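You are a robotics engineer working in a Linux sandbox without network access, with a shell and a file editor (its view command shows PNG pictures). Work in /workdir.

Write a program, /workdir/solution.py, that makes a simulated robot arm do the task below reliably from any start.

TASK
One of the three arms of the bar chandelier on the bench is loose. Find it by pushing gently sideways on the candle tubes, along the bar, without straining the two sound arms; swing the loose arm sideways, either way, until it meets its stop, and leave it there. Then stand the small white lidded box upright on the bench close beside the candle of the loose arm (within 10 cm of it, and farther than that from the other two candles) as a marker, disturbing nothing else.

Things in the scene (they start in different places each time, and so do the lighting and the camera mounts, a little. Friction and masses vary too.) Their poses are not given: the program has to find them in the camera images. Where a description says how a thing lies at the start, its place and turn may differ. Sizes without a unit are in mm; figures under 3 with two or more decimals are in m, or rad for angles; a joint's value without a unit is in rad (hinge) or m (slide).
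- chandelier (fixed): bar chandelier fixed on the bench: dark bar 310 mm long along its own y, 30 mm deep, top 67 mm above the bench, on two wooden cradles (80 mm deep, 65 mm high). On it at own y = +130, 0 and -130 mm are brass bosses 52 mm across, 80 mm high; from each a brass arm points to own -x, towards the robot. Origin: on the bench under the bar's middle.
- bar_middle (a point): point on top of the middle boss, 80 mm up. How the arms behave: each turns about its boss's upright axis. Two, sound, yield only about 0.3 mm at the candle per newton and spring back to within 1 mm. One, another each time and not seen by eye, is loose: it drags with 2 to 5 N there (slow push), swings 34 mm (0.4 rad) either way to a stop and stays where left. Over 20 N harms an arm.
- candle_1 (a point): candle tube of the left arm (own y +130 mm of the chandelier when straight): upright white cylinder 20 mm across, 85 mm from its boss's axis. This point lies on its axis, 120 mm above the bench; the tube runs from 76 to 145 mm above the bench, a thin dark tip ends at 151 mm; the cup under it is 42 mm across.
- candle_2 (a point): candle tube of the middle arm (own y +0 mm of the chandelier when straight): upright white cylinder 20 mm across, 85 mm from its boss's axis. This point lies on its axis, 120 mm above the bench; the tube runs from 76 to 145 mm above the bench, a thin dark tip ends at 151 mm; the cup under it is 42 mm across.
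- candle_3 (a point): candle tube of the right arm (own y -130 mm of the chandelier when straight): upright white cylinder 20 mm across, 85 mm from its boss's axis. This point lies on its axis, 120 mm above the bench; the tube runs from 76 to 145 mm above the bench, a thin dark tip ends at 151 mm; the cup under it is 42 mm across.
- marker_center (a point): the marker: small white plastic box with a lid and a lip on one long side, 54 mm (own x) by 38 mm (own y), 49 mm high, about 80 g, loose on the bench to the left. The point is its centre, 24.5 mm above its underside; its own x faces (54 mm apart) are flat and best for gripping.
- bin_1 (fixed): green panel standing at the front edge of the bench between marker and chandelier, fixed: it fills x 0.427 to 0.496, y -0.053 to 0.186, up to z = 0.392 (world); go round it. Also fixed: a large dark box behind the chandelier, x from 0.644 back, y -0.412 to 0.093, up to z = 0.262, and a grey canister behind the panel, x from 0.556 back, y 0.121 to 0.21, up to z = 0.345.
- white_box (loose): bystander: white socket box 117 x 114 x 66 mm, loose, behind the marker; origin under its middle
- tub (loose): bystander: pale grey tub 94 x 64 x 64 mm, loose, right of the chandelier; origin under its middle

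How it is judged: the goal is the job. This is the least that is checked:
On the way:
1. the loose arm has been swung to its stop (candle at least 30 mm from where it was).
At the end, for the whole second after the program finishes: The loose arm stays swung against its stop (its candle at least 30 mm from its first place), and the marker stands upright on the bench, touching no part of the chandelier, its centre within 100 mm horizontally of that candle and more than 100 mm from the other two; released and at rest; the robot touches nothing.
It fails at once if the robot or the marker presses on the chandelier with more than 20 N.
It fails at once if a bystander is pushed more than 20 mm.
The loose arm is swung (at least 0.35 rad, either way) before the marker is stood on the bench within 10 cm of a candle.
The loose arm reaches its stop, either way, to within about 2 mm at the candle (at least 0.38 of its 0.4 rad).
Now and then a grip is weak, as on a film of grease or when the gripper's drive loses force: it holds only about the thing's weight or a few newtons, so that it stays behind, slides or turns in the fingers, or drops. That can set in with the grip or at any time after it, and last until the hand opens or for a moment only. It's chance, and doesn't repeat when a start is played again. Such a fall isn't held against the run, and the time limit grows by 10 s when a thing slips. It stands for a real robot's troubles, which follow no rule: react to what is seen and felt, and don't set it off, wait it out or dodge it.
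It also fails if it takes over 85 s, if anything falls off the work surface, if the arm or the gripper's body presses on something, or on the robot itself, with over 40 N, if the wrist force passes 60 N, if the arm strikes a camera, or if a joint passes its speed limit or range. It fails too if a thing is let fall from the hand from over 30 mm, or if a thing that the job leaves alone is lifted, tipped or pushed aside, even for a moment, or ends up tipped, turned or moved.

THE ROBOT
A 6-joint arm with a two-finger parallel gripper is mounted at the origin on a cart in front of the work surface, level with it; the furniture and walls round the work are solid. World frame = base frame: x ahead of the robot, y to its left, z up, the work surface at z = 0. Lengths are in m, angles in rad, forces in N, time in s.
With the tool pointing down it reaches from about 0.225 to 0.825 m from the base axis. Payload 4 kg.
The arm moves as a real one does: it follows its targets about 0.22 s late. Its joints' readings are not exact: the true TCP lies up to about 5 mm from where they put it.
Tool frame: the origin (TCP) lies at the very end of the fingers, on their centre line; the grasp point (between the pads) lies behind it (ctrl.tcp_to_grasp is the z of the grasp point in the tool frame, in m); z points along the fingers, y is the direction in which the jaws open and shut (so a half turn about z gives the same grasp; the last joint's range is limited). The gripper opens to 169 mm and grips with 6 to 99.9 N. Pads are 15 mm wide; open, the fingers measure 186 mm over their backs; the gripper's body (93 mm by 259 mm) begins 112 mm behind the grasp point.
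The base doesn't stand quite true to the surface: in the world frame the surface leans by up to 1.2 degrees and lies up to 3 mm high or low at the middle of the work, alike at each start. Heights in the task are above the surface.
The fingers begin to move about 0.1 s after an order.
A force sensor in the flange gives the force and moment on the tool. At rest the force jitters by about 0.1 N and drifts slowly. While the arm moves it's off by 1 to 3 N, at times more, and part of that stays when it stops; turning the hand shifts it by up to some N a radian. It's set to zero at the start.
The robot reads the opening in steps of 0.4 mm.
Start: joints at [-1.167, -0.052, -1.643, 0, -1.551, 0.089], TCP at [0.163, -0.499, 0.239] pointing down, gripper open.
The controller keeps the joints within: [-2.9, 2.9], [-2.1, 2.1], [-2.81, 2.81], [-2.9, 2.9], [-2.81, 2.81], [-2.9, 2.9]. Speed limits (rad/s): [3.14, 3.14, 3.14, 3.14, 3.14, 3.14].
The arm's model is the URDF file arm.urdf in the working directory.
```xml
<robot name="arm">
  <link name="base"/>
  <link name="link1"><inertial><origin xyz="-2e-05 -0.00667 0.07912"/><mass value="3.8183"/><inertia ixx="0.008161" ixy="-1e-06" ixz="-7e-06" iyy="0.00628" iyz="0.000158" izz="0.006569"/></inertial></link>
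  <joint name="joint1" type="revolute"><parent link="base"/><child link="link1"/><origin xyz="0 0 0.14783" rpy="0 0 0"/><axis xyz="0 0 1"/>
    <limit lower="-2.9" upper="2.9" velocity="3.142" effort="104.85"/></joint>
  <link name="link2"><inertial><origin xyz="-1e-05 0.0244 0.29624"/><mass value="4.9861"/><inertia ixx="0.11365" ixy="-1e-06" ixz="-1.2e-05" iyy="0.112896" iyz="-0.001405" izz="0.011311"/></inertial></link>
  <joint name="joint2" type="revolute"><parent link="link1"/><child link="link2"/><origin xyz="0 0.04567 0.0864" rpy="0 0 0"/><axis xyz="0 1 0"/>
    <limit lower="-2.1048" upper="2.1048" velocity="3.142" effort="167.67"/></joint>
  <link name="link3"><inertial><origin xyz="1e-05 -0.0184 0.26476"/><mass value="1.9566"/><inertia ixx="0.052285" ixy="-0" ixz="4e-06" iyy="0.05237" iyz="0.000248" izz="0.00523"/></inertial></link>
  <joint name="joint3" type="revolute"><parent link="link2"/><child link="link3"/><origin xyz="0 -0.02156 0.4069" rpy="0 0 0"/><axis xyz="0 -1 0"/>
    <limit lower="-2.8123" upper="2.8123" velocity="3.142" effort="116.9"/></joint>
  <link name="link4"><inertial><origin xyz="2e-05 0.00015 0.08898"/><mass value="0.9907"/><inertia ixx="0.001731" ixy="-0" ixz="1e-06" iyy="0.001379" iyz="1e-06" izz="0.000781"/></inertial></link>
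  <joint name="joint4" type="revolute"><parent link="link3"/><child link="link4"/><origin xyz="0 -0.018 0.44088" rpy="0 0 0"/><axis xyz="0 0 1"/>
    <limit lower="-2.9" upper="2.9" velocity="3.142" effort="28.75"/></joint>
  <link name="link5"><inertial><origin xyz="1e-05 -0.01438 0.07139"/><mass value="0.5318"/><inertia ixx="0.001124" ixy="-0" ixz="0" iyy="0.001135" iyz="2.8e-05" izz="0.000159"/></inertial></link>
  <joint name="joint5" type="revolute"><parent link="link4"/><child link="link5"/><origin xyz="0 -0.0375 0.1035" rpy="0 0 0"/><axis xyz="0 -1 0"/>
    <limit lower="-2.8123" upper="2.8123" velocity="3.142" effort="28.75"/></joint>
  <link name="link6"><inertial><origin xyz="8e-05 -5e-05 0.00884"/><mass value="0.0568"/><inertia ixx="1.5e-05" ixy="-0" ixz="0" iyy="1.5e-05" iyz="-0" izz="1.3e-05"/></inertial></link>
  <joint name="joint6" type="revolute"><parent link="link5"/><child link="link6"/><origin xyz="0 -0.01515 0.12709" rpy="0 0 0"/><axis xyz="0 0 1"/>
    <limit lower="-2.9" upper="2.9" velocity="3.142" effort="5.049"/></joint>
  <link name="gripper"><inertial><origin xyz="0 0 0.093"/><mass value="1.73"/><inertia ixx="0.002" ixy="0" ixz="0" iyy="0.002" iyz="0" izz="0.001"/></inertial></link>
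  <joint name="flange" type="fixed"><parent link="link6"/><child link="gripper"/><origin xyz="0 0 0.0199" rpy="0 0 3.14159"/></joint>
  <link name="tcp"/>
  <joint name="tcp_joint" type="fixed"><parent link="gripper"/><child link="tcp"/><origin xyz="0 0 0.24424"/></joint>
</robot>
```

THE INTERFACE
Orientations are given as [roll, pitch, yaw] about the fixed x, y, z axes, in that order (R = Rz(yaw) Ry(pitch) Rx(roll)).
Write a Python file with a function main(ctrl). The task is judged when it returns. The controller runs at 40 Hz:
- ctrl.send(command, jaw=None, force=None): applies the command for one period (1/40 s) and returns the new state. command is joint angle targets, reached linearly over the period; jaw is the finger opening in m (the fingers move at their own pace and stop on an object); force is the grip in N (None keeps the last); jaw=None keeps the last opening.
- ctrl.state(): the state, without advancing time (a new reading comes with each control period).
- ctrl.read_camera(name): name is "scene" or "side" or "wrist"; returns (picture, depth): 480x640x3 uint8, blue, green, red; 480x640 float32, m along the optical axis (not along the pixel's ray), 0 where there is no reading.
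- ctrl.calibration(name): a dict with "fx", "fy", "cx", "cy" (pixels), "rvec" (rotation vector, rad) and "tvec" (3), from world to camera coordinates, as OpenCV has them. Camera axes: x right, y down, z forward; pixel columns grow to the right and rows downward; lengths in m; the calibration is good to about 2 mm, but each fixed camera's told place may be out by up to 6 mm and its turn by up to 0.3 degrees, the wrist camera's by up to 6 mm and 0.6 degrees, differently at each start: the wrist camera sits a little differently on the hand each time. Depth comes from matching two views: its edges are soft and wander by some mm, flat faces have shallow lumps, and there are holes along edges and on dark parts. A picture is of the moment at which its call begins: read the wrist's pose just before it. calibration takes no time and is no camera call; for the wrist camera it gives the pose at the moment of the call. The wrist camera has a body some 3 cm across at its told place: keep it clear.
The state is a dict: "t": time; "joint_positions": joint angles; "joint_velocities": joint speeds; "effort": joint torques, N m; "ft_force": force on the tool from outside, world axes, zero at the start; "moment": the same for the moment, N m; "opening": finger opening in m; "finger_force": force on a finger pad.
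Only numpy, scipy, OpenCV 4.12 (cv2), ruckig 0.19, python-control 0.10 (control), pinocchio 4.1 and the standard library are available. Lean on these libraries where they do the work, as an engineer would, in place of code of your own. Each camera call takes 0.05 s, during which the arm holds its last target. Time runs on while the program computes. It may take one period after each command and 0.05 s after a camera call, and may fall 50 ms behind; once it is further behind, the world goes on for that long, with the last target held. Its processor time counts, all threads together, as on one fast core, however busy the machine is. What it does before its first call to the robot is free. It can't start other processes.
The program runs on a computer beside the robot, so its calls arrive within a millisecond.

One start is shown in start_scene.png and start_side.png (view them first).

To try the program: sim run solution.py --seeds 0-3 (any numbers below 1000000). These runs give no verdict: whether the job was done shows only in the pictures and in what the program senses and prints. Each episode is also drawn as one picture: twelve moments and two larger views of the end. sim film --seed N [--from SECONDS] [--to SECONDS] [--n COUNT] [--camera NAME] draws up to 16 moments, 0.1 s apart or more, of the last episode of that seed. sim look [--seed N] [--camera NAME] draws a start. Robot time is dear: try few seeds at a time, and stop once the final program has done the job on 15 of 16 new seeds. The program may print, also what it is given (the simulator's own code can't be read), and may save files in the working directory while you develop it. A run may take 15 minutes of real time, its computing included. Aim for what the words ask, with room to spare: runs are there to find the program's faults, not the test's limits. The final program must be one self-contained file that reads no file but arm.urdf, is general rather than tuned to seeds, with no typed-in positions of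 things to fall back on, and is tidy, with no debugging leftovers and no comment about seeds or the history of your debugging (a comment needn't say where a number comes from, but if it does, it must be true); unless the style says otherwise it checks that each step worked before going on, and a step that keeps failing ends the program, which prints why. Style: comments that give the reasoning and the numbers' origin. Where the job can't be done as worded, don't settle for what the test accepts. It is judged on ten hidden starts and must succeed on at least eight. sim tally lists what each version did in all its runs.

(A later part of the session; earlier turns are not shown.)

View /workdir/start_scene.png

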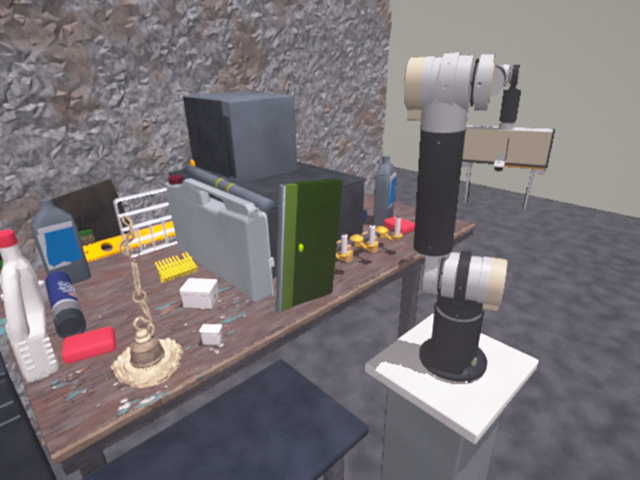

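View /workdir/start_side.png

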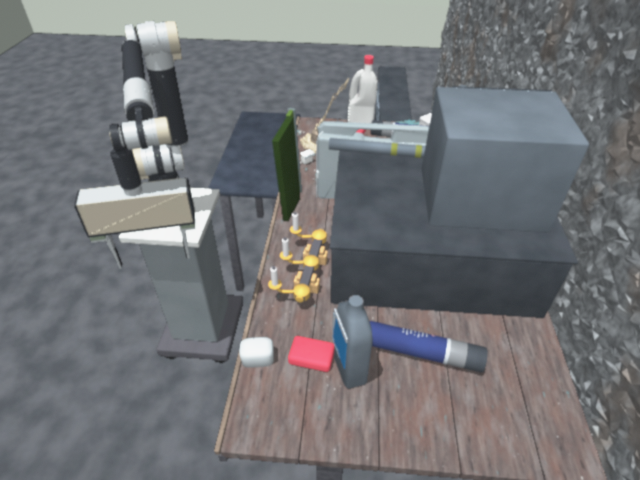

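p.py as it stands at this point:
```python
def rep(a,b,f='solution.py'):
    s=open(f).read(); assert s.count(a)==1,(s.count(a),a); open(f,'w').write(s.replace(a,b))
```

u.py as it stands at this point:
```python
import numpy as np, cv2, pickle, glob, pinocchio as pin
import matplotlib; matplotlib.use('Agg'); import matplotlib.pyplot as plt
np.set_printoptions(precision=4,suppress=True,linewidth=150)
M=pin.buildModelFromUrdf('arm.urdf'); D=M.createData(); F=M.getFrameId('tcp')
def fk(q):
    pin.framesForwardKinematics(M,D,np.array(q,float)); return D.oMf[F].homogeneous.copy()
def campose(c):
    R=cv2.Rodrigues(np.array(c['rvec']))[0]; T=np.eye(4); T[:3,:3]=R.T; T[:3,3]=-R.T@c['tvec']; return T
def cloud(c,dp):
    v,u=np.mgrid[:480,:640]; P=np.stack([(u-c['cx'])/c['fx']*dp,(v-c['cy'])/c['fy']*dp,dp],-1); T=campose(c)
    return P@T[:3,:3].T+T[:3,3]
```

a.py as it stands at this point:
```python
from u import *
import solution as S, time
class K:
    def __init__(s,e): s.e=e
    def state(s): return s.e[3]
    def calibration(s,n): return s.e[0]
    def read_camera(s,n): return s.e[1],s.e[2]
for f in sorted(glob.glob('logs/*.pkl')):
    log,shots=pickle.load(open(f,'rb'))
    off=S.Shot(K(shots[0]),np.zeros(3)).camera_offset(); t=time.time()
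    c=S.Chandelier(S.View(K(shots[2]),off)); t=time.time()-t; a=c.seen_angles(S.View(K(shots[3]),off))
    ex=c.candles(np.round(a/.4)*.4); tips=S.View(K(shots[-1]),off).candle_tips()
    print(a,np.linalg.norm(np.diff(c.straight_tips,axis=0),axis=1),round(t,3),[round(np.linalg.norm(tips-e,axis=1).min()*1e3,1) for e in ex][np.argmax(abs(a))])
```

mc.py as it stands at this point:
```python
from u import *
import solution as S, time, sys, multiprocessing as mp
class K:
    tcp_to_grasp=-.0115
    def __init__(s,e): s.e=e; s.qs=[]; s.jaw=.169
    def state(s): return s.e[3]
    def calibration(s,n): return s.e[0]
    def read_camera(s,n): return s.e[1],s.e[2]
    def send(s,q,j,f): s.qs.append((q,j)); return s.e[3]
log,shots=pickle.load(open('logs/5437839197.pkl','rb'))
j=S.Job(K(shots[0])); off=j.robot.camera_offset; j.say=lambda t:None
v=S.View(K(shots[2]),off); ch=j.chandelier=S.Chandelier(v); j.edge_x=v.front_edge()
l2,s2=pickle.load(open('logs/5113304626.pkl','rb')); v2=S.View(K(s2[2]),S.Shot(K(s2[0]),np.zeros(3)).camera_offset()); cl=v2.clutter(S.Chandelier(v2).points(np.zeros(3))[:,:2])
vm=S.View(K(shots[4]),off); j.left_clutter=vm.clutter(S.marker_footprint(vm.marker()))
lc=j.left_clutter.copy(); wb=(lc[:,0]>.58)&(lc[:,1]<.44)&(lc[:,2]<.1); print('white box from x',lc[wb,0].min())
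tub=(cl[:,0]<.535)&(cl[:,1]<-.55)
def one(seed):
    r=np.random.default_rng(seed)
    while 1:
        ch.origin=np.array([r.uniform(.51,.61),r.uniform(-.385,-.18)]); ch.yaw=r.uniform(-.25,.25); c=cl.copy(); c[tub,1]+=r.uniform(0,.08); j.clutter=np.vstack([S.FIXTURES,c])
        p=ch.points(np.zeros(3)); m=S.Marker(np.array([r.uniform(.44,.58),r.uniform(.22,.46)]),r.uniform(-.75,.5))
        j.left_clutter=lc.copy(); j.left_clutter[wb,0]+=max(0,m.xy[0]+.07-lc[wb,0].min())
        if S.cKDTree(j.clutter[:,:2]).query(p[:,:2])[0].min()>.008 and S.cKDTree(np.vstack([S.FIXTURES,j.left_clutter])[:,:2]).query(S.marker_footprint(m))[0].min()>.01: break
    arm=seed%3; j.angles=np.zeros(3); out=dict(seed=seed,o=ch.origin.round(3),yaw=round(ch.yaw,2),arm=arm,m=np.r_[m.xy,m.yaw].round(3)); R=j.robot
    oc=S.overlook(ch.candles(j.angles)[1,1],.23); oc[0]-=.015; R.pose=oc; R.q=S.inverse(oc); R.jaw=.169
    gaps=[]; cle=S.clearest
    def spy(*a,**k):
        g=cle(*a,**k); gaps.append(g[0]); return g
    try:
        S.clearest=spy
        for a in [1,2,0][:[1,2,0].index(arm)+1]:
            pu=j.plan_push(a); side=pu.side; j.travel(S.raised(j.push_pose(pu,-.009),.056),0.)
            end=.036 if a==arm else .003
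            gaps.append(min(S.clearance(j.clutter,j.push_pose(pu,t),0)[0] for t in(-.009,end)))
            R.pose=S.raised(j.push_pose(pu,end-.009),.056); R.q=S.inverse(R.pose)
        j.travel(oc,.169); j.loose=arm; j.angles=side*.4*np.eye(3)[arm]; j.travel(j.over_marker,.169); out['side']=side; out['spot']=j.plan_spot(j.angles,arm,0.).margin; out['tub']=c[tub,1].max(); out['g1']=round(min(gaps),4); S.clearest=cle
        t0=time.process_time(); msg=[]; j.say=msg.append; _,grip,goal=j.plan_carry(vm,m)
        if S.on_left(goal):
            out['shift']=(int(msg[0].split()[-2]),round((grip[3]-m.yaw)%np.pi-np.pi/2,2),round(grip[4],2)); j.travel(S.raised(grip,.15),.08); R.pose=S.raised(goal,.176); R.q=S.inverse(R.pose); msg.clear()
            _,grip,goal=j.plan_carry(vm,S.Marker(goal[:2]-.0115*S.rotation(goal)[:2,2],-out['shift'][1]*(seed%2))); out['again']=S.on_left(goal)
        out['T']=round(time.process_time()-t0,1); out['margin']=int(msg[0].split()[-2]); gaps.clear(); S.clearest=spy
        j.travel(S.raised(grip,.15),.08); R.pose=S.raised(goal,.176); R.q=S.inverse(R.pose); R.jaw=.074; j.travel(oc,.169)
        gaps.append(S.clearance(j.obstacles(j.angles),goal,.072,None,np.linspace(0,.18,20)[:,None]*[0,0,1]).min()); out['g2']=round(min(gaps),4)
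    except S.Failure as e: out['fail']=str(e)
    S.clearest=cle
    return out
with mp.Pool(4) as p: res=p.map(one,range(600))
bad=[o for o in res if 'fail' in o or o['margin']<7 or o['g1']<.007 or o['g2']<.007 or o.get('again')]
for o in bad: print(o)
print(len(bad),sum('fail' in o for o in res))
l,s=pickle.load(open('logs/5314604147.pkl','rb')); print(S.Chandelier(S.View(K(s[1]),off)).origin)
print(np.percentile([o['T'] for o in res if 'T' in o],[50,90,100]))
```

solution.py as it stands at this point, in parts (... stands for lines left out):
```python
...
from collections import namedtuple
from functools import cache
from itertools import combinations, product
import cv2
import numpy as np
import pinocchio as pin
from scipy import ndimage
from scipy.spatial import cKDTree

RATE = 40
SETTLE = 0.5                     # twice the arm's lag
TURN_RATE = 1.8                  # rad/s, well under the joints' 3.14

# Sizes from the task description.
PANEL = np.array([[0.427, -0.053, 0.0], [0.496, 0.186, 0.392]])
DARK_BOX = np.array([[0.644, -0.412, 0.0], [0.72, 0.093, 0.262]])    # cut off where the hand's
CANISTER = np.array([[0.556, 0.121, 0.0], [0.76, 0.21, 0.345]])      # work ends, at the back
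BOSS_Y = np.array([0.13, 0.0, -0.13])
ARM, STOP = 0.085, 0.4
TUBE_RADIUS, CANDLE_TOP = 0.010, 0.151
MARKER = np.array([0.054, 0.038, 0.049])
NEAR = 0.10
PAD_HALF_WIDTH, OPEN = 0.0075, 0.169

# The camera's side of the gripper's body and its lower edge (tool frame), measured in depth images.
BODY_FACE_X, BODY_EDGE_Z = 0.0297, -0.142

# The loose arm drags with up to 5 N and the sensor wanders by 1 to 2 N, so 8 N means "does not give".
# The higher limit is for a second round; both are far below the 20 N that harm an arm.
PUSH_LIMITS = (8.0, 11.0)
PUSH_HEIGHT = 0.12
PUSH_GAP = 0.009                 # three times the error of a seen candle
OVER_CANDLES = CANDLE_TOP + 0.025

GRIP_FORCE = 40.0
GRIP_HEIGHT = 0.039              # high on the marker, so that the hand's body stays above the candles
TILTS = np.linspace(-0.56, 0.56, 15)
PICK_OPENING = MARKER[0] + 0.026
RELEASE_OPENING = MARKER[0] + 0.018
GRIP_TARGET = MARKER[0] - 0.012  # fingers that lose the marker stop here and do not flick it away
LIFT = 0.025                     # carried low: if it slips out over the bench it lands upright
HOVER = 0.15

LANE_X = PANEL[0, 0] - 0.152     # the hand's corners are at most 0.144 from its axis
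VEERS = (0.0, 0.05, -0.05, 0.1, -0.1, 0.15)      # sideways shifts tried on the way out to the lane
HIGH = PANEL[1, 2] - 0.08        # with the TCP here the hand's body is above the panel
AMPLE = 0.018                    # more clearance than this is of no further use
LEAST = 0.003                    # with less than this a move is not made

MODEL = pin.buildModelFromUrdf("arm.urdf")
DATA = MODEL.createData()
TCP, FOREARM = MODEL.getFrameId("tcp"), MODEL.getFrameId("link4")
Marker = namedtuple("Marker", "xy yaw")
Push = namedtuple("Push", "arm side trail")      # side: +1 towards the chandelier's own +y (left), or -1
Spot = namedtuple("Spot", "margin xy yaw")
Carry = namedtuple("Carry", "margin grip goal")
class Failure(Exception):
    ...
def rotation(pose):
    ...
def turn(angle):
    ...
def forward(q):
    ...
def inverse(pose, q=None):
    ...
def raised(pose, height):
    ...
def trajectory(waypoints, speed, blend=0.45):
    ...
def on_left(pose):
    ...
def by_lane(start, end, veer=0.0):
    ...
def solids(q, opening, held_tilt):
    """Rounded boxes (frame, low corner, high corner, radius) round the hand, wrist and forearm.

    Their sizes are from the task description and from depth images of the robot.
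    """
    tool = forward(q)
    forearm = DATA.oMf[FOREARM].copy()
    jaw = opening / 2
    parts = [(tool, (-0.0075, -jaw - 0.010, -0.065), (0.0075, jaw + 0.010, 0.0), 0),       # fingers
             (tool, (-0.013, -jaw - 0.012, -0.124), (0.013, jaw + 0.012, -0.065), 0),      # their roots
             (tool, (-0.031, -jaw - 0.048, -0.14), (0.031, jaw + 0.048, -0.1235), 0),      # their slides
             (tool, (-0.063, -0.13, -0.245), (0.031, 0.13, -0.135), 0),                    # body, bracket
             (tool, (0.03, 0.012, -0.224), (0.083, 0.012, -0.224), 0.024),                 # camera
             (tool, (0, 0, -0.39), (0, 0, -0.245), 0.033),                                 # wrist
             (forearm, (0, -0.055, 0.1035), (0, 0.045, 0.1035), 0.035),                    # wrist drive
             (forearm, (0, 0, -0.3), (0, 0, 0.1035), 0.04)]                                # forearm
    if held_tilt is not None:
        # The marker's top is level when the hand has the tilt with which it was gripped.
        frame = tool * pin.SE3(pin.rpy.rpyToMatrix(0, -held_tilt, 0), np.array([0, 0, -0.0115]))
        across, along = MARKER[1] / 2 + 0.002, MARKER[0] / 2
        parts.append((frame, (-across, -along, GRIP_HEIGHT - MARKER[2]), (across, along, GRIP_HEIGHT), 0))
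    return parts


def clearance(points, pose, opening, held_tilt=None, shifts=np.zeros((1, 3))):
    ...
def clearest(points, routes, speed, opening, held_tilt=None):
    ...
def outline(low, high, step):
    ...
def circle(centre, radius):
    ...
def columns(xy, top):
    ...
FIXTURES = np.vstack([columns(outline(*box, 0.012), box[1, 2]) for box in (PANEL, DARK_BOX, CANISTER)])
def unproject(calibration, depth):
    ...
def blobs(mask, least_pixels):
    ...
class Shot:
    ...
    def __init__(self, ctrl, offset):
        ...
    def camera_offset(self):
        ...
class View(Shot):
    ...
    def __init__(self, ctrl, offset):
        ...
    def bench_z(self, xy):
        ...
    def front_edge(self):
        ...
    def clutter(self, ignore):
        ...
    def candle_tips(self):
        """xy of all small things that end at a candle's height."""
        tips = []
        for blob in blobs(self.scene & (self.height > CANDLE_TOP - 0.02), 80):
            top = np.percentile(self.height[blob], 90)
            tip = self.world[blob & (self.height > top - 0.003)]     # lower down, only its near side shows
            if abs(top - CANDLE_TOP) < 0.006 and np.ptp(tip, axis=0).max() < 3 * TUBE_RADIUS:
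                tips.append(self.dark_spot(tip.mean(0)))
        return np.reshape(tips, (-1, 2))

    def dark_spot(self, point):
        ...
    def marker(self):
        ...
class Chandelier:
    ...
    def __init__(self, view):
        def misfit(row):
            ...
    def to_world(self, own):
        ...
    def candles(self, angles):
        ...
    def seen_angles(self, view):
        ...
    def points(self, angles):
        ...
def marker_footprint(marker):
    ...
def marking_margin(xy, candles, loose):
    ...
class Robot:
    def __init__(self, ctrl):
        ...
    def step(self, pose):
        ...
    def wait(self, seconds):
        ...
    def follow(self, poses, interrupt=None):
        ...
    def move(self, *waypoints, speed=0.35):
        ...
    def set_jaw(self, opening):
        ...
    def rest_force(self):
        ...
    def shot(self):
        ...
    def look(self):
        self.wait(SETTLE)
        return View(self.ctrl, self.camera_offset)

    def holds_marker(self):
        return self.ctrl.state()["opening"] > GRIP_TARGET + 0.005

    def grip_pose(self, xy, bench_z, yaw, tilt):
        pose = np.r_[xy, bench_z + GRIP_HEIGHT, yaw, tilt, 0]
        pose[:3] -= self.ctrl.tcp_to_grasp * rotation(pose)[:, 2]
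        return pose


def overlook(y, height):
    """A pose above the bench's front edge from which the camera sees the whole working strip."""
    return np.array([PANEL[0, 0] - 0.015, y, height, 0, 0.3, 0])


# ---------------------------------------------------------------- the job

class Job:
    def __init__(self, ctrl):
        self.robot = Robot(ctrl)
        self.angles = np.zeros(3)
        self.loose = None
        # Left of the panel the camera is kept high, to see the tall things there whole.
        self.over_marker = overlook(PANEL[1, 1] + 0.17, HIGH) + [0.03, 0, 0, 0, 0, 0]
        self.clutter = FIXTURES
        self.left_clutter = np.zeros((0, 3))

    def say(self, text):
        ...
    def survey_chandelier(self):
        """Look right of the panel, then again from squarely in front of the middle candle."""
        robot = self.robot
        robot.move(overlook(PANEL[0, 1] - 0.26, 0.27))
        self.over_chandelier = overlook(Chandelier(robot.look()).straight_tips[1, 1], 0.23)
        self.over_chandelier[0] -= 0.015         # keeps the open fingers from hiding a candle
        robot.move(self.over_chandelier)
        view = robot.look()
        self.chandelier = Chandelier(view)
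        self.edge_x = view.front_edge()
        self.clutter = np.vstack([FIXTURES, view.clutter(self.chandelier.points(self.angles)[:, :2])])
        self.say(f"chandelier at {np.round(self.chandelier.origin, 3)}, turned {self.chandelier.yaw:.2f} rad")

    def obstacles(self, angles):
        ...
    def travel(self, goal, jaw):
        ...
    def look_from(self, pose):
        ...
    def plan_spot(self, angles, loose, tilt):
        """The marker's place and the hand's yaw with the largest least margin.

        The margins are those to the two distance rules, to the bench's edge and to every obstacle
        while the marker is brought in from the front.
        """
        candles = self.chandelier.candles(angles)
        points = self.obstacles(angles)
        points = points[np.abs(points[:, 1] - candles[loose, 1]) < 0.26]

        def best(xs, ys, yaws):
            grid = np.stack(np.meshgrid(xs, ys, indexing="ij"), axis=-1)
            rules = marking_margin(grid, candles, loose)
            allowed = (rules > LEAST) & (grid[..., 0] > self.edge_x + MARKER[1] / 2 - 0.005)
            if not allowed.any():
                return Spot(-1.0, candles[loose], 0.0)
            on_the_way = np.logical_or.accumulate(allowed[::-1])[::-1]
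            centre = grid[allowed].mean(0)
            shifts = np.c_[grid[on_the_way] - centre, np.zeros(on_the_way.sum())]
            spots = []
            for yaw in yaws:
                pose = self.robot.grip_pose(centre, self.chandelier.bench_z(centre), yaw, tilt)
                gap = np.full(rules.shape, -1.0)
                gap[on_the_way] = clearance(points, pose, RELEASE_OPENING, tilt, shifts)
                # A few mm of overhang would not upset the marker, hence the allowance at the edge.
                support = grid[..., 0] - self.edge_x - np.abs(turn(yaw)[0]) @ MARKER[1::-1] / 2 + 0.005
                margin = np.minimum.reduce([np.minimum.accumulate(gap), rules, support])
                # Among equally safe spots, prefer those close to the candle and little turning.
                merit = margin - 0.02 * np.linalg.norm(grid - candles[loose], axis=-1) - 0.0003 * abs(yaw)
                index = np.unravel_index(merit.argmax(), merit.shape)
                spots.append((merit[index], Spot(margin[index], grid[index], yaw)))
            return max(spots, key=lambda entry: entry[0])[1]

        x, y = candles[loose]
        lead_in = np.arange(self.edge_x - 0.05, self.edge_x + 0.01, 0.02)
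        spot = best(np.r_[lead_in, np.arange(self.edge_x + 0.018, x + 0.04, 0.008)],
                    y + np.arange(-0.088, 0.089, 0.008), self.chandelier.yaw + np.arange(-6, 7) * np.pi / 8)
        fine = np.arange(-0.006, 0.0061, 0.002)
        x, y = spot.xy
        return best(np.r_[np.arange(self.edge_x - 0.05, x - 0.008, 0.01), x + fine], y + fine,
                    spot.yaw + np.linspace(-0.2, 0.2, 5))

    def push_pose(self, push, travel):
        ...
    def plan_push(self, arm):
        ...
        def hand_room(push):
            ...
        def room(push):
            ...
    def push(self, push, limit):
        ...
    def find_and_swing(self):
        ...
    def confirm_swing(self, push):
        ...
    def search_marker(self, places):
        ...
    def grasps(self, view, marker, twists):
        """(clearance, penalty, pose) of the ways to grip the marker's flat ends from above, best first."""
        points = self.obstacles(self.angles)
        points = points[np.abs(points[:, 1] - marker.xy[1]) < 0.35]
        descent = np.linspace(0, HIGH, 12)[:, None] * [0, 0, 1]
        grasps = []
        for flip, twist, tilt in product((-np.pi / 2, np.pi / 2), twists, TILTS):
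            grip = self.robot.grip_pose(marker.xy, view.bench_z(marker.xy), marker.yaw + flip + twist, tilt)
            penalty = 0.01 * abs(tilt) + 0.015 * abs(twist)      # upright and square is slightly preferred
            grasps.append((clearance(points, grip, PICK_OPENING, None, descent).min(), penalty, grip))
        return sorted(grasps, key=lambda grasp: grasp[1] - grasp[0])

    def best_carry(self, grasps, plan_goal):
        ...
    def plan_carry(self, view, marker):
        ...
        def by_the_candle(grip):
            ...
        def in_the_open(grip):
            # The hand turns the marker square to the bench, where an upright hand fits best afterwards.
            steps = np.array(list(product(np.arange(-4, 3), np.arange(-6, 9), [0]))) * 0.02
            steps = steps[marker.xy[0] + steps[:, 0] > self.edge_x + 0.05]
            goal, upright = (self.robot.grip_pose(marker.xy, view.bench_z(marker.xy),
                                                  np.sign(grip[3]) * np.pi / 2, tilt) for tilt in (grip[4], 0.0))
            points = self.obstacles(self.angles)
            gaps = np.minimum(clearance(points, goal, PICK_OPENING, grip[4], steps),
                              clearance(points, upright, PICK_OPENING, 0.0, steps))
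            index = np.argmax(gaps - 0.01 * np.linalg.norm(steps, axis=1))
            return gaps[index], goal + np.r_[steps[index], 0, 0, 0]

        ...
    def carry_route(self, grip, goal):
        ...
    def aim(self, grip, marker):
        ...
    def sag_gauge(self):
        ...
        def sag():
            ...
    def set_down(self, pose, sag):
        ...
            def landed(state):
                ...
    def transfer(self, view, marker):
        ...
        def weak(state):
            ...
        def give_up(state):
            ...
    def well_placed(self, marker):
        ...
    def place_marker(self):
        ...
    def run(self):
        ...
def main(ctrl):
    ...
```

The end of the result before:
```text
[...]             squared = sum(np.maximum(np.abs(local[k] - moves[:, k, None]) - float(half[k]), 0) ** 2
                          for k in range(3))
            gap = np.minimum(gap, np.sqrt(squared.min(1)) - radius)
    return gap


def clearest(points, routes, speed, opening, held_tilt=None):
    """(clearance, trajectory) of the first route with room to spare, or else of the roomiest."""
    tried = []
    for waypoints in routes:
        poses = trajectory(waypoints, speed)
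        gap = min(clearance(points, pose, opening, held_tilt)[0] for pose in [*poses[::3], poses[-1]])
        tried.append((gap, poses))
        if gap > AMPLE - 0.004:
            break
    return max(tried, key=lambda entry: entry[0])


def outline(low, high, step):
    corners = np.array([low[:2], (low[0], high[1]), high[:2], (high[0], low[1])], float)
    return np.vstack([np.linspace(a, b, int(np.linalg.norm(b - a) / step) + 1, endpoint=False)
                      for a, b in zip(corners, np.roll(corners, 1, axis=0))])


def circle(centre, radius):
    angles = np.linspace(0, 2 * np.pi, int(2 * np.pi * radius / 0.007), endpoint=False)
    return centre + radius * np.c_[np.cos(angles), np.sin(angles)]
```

```bash
cd /workdir; python3 - <<'E'
from p import rep
rep("self.height > CANDLE_TOP - 0.02), 80","self.height > CANDLE_TOP - 0.012), 80")
rep("# twice the arm's lag","# about twice the arm's lag")
rep("# carried low: if it slips out over the bench it lands upright","# carried low, so that it has little way to fall onto the bench")
rep("# The marker's top is level when the hand has the tilt with which it was gripped.","# The marker hangs from the grasp point, level when the hand is tilted as it was for the grip.")
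rep("PAD_HALF_WIDTH, OPEN = 0.0075, 0.169\n","PAD_HALF_WIDTH, OPEN = 0.0075, 0.169\nGRASP_Z = -0.0115                # the grasp point in the tool frame, as ctrl.tcp_to_grasp gives it\n")
rep("np.array([0, 0, -0.0115])","np.array([0, 0, GRASP_Z])")
rep('''    def grip_pose(self, xy, bench_z, yaw, tilt):
        pose = np.r_[xy, bench_z + GRIP_HEIGHT, yaw, tilt, 0]
        pose[:3] -= self.ctrl.tcp_to_grasp * rotation(pose)[:, 2]
        return pose

''','''
def grip_pose(xy, bench_z, yaw, tilt):
    """The pose that holds a marker standing at xy."""
    pose = np.r_[xy, bench_z + GRIP_HEIGHT, yaw, tilt, 0]
    pose[:3] -= GRASP_Z * rotation(pose)[:, 2]
    return pose

''')
rep('''            goal, upright = (self.robot.grip_pose(marker.xy, view.bench_z(marker.xy),
                                                  np.sign(grip[3]) * np.pi / 2, tilt) for tilt in (grip[4], 0.0))''',
'''            goal, upright = (grip_pose(marker.xy, view.bench_z(marker.xy), np.sign(grip[3]) * np.pi / 2, tilt)
                             for tilt in (grip[4], 0.0))''')
rep("# The hand turns the marker square to the bench, where an upright hand fits best afterwards.","# The hand turns its jaws along x, and goes to where an upright hand would fit too.")
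rep("TILTS = np.linspace(-0.56, 0.56, 15)\n","TILTS = np.linspace(-0.56, 0.56, 15)             # tilting about the jaws' axis keeps the pads flat on it\n")
rep("HOVER = 0.15\n","HOVER = 0.15                     # height of the close look before gripping\n")
s=open('solution.py').read().replace("self.robot.grip_pose","grip_pose"); open('solution.py','w').write(s)
E
cat > a.py <<'E'
from u import *
import solution as S
class K:
    def __init__(s,e): s.e=e
    def state(s): return s.e[3]
    def calibration(s,n): return s.e[0]
    def read_camera(s,n): return s.e[1],s.e[2]
for f in sorted(glob.glob('logs/*.pkl')):
    log,shots=pickle.load(open(f,'rb')); off=S.Shot(K(shots[0]),np.zeros(3)).camera_offset(); S.Chandelier(S.View(K(shots[1]),off))
    if len(shots)>3: print(S.Chandelier(S.View(K(shots[2]),off)).seen_angles(S.View(K(shots[3]),off)),end=' ')
E
python3 a.py; echo; sim run solution.py --seeds 200-207 | grep -v drawn
```

```text
[0.0099 0.4026 0.0002] [ 0.3979  0.0003 -0.0043] [0.0025 0.0083 0.4038] [-0.0076 -0.0083 -0.4083] [ 0.008  -0.0072  0.4101] [ 0.0082 -0.4023  0.0032] [ 0.0063  0.4036 -0.0002] [-0.4045 -0.0009  0.0004] [ 0.0086 -0.0061  0.4048] [ 0.0079 -0.0084  0.4058] [-0.01    0.0038  0.4043] [ 0.4104 -0.0009 -0.0003] [ 0.0098 -0.4021 -0.0029] [0.0075 0.0063 0.4033] [ 0.4042 -0.0014 -0.0001] [ 0.401  -0.0078  0.0066] [ 0.0017  0.4027 -0.0029] [ 0.4022 -0.0071  0.0056] 
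seed 200: ran (51.97 s, 0.37 s of it while the program computed)
  peaks (forces smoothed over 0.04 s; joint_speed as a share of its limit): {'wrist_N': 8.75, 'joint_speed': 0.66}
  printed:
      3.1 s  chandelier at [ 0.587 -0.332], turned -0.02 rad
     11.2 s  candle 2 pushed left: 1.8 mm at 8.4 N
     17.7 s  candle 3 pushed left: 1.5 mm at 8.2 N
     30.5 s  candle 1 pushed left: 35.5 mm at 8.2 N
     33.7 s  arms seen at [0.403 0.007 0.009] rad
     37.0 s  taking the marker from [0.489 0.329] to the loose candle, hand tilted 0.00 rad, least margin 18 mm
     50.7 s  marker at [ 0.448 -0.2  ]: 23 mm from the chandelier, [ 70. 141. 266.] mm from the candles
     50.7 s  done: the arm of candle 1 is the loose one
seed 201: ran (48.84 s, 0.37 s of it while the program computed)
  peaks (forces smoothed over 0.04 s; joint_speed as a share of its limit): {'wrist_N': 9.78, 'joint_speed': 0.64}
  printed:
      3.2 s  chandelier at [ 0.605 -0.311], turned -0.05 rad
     11.9 s  candle 2 pushed left: 4.9 mm at 8.2 N
     26.2 s  candle 3 pushed left: 39.1 mm at 8.2 N
     29.1 s  arms seen at [-0.004  0.006  0.407] rad
     32.4 s  taking the marker from [0.555 0.374] to the loose candle, hand tilted 0.00 rad, least margin 18 mm
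     47.5 s  marker at [ 0.463 -0.41 ]: 20 mm from the chandelier, [242. 119.  60.] mm from the candles
     47.5 s  done: the arm of candle 3 is the loose one
seed 202: ran (46.73 s, 0.35 s of it while the program computed)
  peaks (forces smoothed over 0.04 s; joint_speed as a share of its limit): {'wrist_N': 8.5, 'joint_speed': 0.59}
  printed:
      3.4 s  chandelier at [ 0.553 -0.212], turned 0.07 rad
     11.5 s  candle 2 pushed left: 3.0 mm at 8.1 N
     24.2 s  candle 3 pushed left: 36.7 mm at 8.0 N
     27.1 s  arms seen at [-0.001  0.011  0.403] rad
     30.2 s  taking the marker from [0.515 0.373] to the loose candle, hand tilted 0.00 rad, least margin 18 mm
     45.4 s  marker at [ 0.449 -0.365]: 21 mm from the chandelier, [278. 149.  61.] mm from the candles
     45.4 s  done: the arm of candle 3 is the loose one
seed 203: ran (47.63 s, 0.3 s of it while the program computed)
  peaks (forces smoothed over 0.04 s; joint_speed as a share of its limit): {'wrist_N': 10.61, 'joint_speed': 0.63}
  printed:
      3.4 s  chandelier at [ 0.537 -0.243], turned -0.07 rad
     11.2 s  candle 2 pushed right: 2.0 mm at 8.2 N
     24.6 s  candle 3 pushed left: 36.5 mm at 8.4 N
     27.6 s  arms seen at [ 0.001 -0.006  0.407] rad
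     30.7 s  taking the marker from [0.488 0.424] to the loose candle, hand tilted 0.00 rad, least margin 18 mm
     46.3 s  marker at [ 0.449 -0.401]: 22 mm from the chandelier, [293. 163.  66.] mm from the candles
     46.3 s  done: the arm of candle 3 is the loose one
seed 204: ran (3.28 s)
  peaks (forces smoothed over 0.04 s; joint_speed as a share of its limit): {'wrist_N': 2.54, 'joint_speed': 0.32}
  printed:
    Stopped: no row of three candles is seen, only [[0.448, -0.216], [0.425, -0.343]].
seed 205: ran (55.16 s, 0.76 s of it while the program computed)
  peaks (forces smoothed over 0.04 s; joint_speed as a share of its limit): {'wrist_N': 9.04, 'joint_speed': 0.72}
  printed:
      3.3 s  chandelier at [ 0.586 -0.245], turned 0.05 rad
     11.9 s  candle 2 pushed left: 3.4 mm at 8.2 N
     18.6 s  candle 3 pushed left: 3.0 mm at 8.1 N
     32.4 s  candle 1 pushed left: 38.2 mm at 8.4 N
     35.7 s  arms seen at [0.393 0.008 0.008] rad
     39.2 s  taking the marker from [0.537 0.34 ] to the loose candle, hand tilted 0.16 rad, least margin 18 mm
     53.9 s  marker at [ 0.447 -0.144]: 25 mm from the chandelier, [ 79. 118. 243.] mm from the candles
     53.9 s  done: the arm of candle 1 is the loose one
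seed 206: ran (52.63 s, 0.38 s of it while the program computed)
  peaks (forces smoothed over 0.04 s; joint_speed as a share of its limit): {'wrist_N': 8.68, 'joint_speed': 0.68}
  printed:
      3.1 s  chandelier at [ 0.604 -0.302], turned 0.09 rad
     11.3 s  candle 2 pushed right: 3.9 mm at 8.4 N
     17.8 s  candle 3 pushed left: 1.1 mm at 8.1 N
     31.2 s  candle 1 pushed right: 38.0 mm at 8.3 N
     34.2 s  arms seen at [-0.404 -0.003  0.007] rad
     37.5 s  taking the marker from [0.508 0.302] to the loose candle, hand tilted 0.00 rad, least margin 18 mm
     51.3 s  marker at [ 0.458 -0.209]: 20 mm from the chandelier, [ 60. 118. 242.] mm from the candles
     51.3 s  done: the arm of candle 1 is the loose one
seed 207: ran (41.07 s, 0.34 s of it while the program computed)
  peaks (forces smoothed over 0.04 s; joint_speed as a share of its limit): {'wrist_N': 9.14, 'joint_speed': 0.68}
  printed:
      3.2 s  chandelier at [ 0.553 -0.379], turned -0.26 rad
     18.1 s  candle 2 pushed right: 37.0 mm at 8.4 N
     21.2 s  arms seen at [ 0.007 -0.402 -0.001] rad
     24.6 s  taking the marker from [0.524 0.287] to the loose candle, hand tilted -0.32 rad, least margin 16 mm
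     39.8 s  marker at [ 0.443 -0.332]: 20 mm from the chandelier, [117.  65. 152.] mm from the candles
     39.8 s  done: the arm of candle 2 is the loose one
8 run
```

View /workdir/pics/film_45_204.png

```bash
cd /workdir; ls pics | tail -12
```

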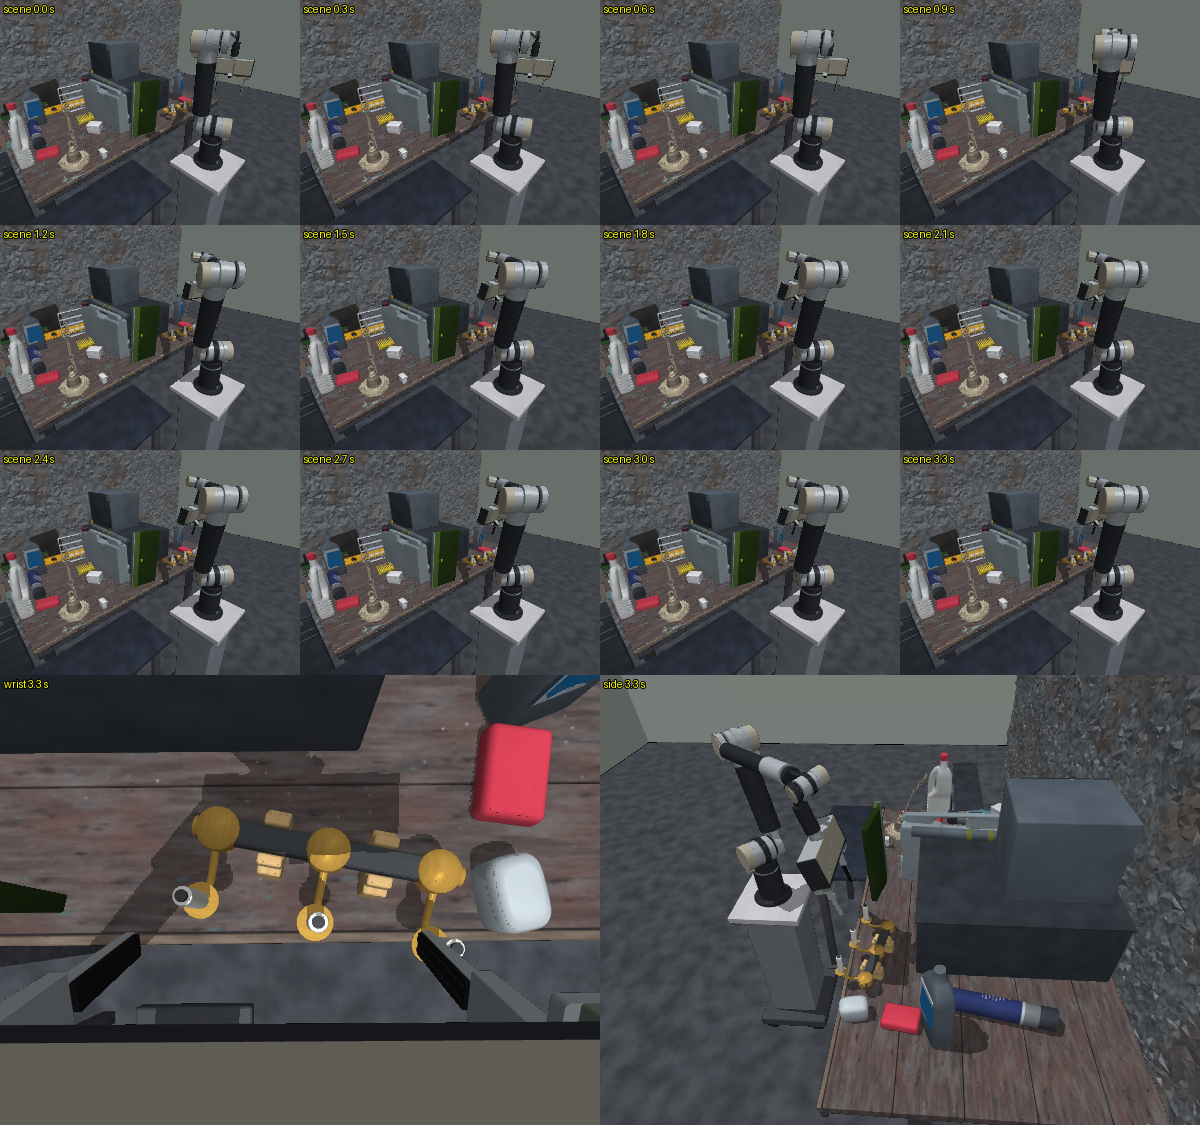

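```text
film_45_203.png
film_45_204.png
film_45_205.png
film_45_206.png
film_45_207.png
film_9_0.png
film_9_1.png
film_9_2.png
film_9_3.png
film_9_4.png
film_9_5.png
look_1.png
```

```bash
cd /workdir; python3 - <<'E'
from p import rep
s=open('solution.py').read()
a=s.index('def overlook'); b=s.index('# ---------------------------------------------------------------- the job')
s=s[:a]+'''def overlook(x, y, height):
    """A pose from which the camera looks almost straight down, with the fingers on the robot's side."""
    return np.array([x, y, height, 0, 0.3, 0])


'''+s[b:]
open('solution.py','w').write(s)
rep("overlook(PANEL[1, 1] + 0.17, HIGH) + [0.03, 0, 0, 0, 0, 0]","overlook(PANEL[0, 0] + 0.015, PANEL[1, 1] + 0.17, HIGH)")
rep('''        robot.move(overlook(PANEL[0, 1] - 0.26, 0.27))
        self.over_chandelier = overlook(Chandelier(robot.look()).straight_tips[1, 1], 0.23)
        self.over_chandelier[0] -= 0.015         # keeps the open fingers from hiding a candle
''','''        # A candle may overhang the bench's edge; the fingers stay short of that, so as not to hide it.
        robot.move(overlook(PANEL[0, 0] - 0.08, PANEL[0, 1] - 0.25, 0.28))
        tips = Chandelier(robot.look()).straight_tips
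        self.over_chandelier = overlook(min(tips[:, 0].min(), PANEL[0, 0]) - 0.035, tips[1, 1], 0.23)
''')
rep('''                # A few mm of overhang would not upset the marker, hence the allowance at the edge.
                support = grid[..., 0] - self.edge_x - np.abs(turn(yaw)[0]) @ MARKER[1::-1] / 2 + 0.005
''','''                # The marker should stand wholly on the bench. With its centre well inside the edge it is
                # stable even if a corner overhangs, which counts as a smaller margin.
                inside = grid[..., 0] - self.edge_x
                support = np.maximum(inside - np.abs(turn(yaw)[0]) @ MARKER[1::-1] / 2 + 0.005, (inside - 0.01) / 2)
''')
rep("np.arange(self.edge_x + 0.018, x + 0.04, 0.008)","np.arange(self.edge_x + 0.018, x + 0.07, 0.008)")
s=open('mc.py').read()
s=s.replace("oc=S.overlook(ch.candles(j.angles)[1,1],.23); oc[0]-=.015;","cc=ch.candles(j.angles); oc=S.overlook(min(cc[:,0].min(),.427)-.035,cc[1,1],.23);").replace("r.uniform(.51,.61)","r.uniform(.5,.54)").replace("r.uniform(-.25,.25)","r.uniform(-.28,.28)").replace("range(600)","range(240)").replace("['margin']<7","['margin']<5").replace("<.007","<.005")
open('mc.py','w').write(s)
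E
OMP_NUM_THREADS=1 OPENBLAS_NUM_THREADS=1 python3 mc.py | sed 's/np.float64//g;s/array//g;s/np.False_/F/'; cat solution.py tail.py > dev.py; sim run dev.py --seeds 204
```

```text
white box from x 0.6109317760383531
{'seed': 15, 'o': ([ 0.514, -0.291]), 'yaw': 0.27, 'arm': 0, 'm': ([0.558, 0.353, 0.427]), 'side': 1, 'spot': (0.004248138517141342), 'tub': (-0.5565537856378115), 'g1': (0.018), 'T': 0.6, 'margin': 4, 'g2': (0.0042)}
{'seed': 36, 'o': ([ 0.507, -0.303]), 'yaw': 0.22, 'arm': 0, 'm': ([ 0.536,  0.343, -0.081]), 'side': 1, 'spot': (0.003777686506509781), 'tub': (-0.5868001872584007), 'g1': (0.018), 'T': 0.7, 'margin': 4, 'g2': (0.0038)}
{'seed': 63, 'o': ([ 0.512, -0.3  ]), 'yaw': 0.27, 'arm': 0, 'm': ([ 0.508,  0.264, -0.282]), 'side': 1, 'spot': (0.0034104734659194946), 'tub': (-0.579495950003407), 'g1': (0.018), 'shift': (18, (0.0), (0.24)), 'again': F, 'T': 1.8, 'margin': 6, 'g2': (0.0036)}
{'seed': 102, 'o': ([ 0.506, -0.265]), 'yaw': 0.18, 'arm': 0, 'm': ([0.536, 0.331, 0.364]), 'side': 1, 'spot': (0.004000000000000008), 'tub': (-0.5952902489187503), 'g1': (0.018), 'T': 0.7, 'margin': 4, 'g2': (0.0052)}
{'seed': 207, 'o': ([ 0.511, -0.284]), 'yaw': 0.21, 'arm': 0, 'm': ([0.554, 0.335, 0.302]), 'side': 1, 'spot': (0.004780016839504242), 'tub': (-0.5730360422216607), 'g1': (0.018), 'T': 0.6, 'margin': 5, 'g2': (0.0049)}
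5 0
[ 0.5918 -0.2665]
[0.7 1.5 3.7]
seed 204: ran (48.73 s, 1.11 s of it while the program computed)
  peaks (forces smoothed over 0.04 s; joint_speed as a share of its limit): {'wrist_N': 10.01, 'joint_speed': 0.65}
  printed:
      3.1 s  chandelier at [ 0.507 -0.359], turned -0.19 rad
     11.1 s  candle 2 pushed right: 2.2 mm at 8.2 N
     24.6 s  candle 3 pushed left: 37.0 mm at 8.2 N
     27.7 s  arms seen at [ 0.    -0.008  0.4  ] rad
     31.6 s  taking the marker from [0.45  0.414] to the loose candle, hand tilted 0.00 rad, least margin 8 mm
     47.4 s  marker at [ 0.426 -0.524]: 9 mm from the chandelier, [310. 181.  86.] mm from the candles
     47.4 s  done: the arm of candle 3 is the loose one
    logs/6689427153.pkl
seed 204 drawn, picture: /workdir/pics/film_46_204.png
1 run
```

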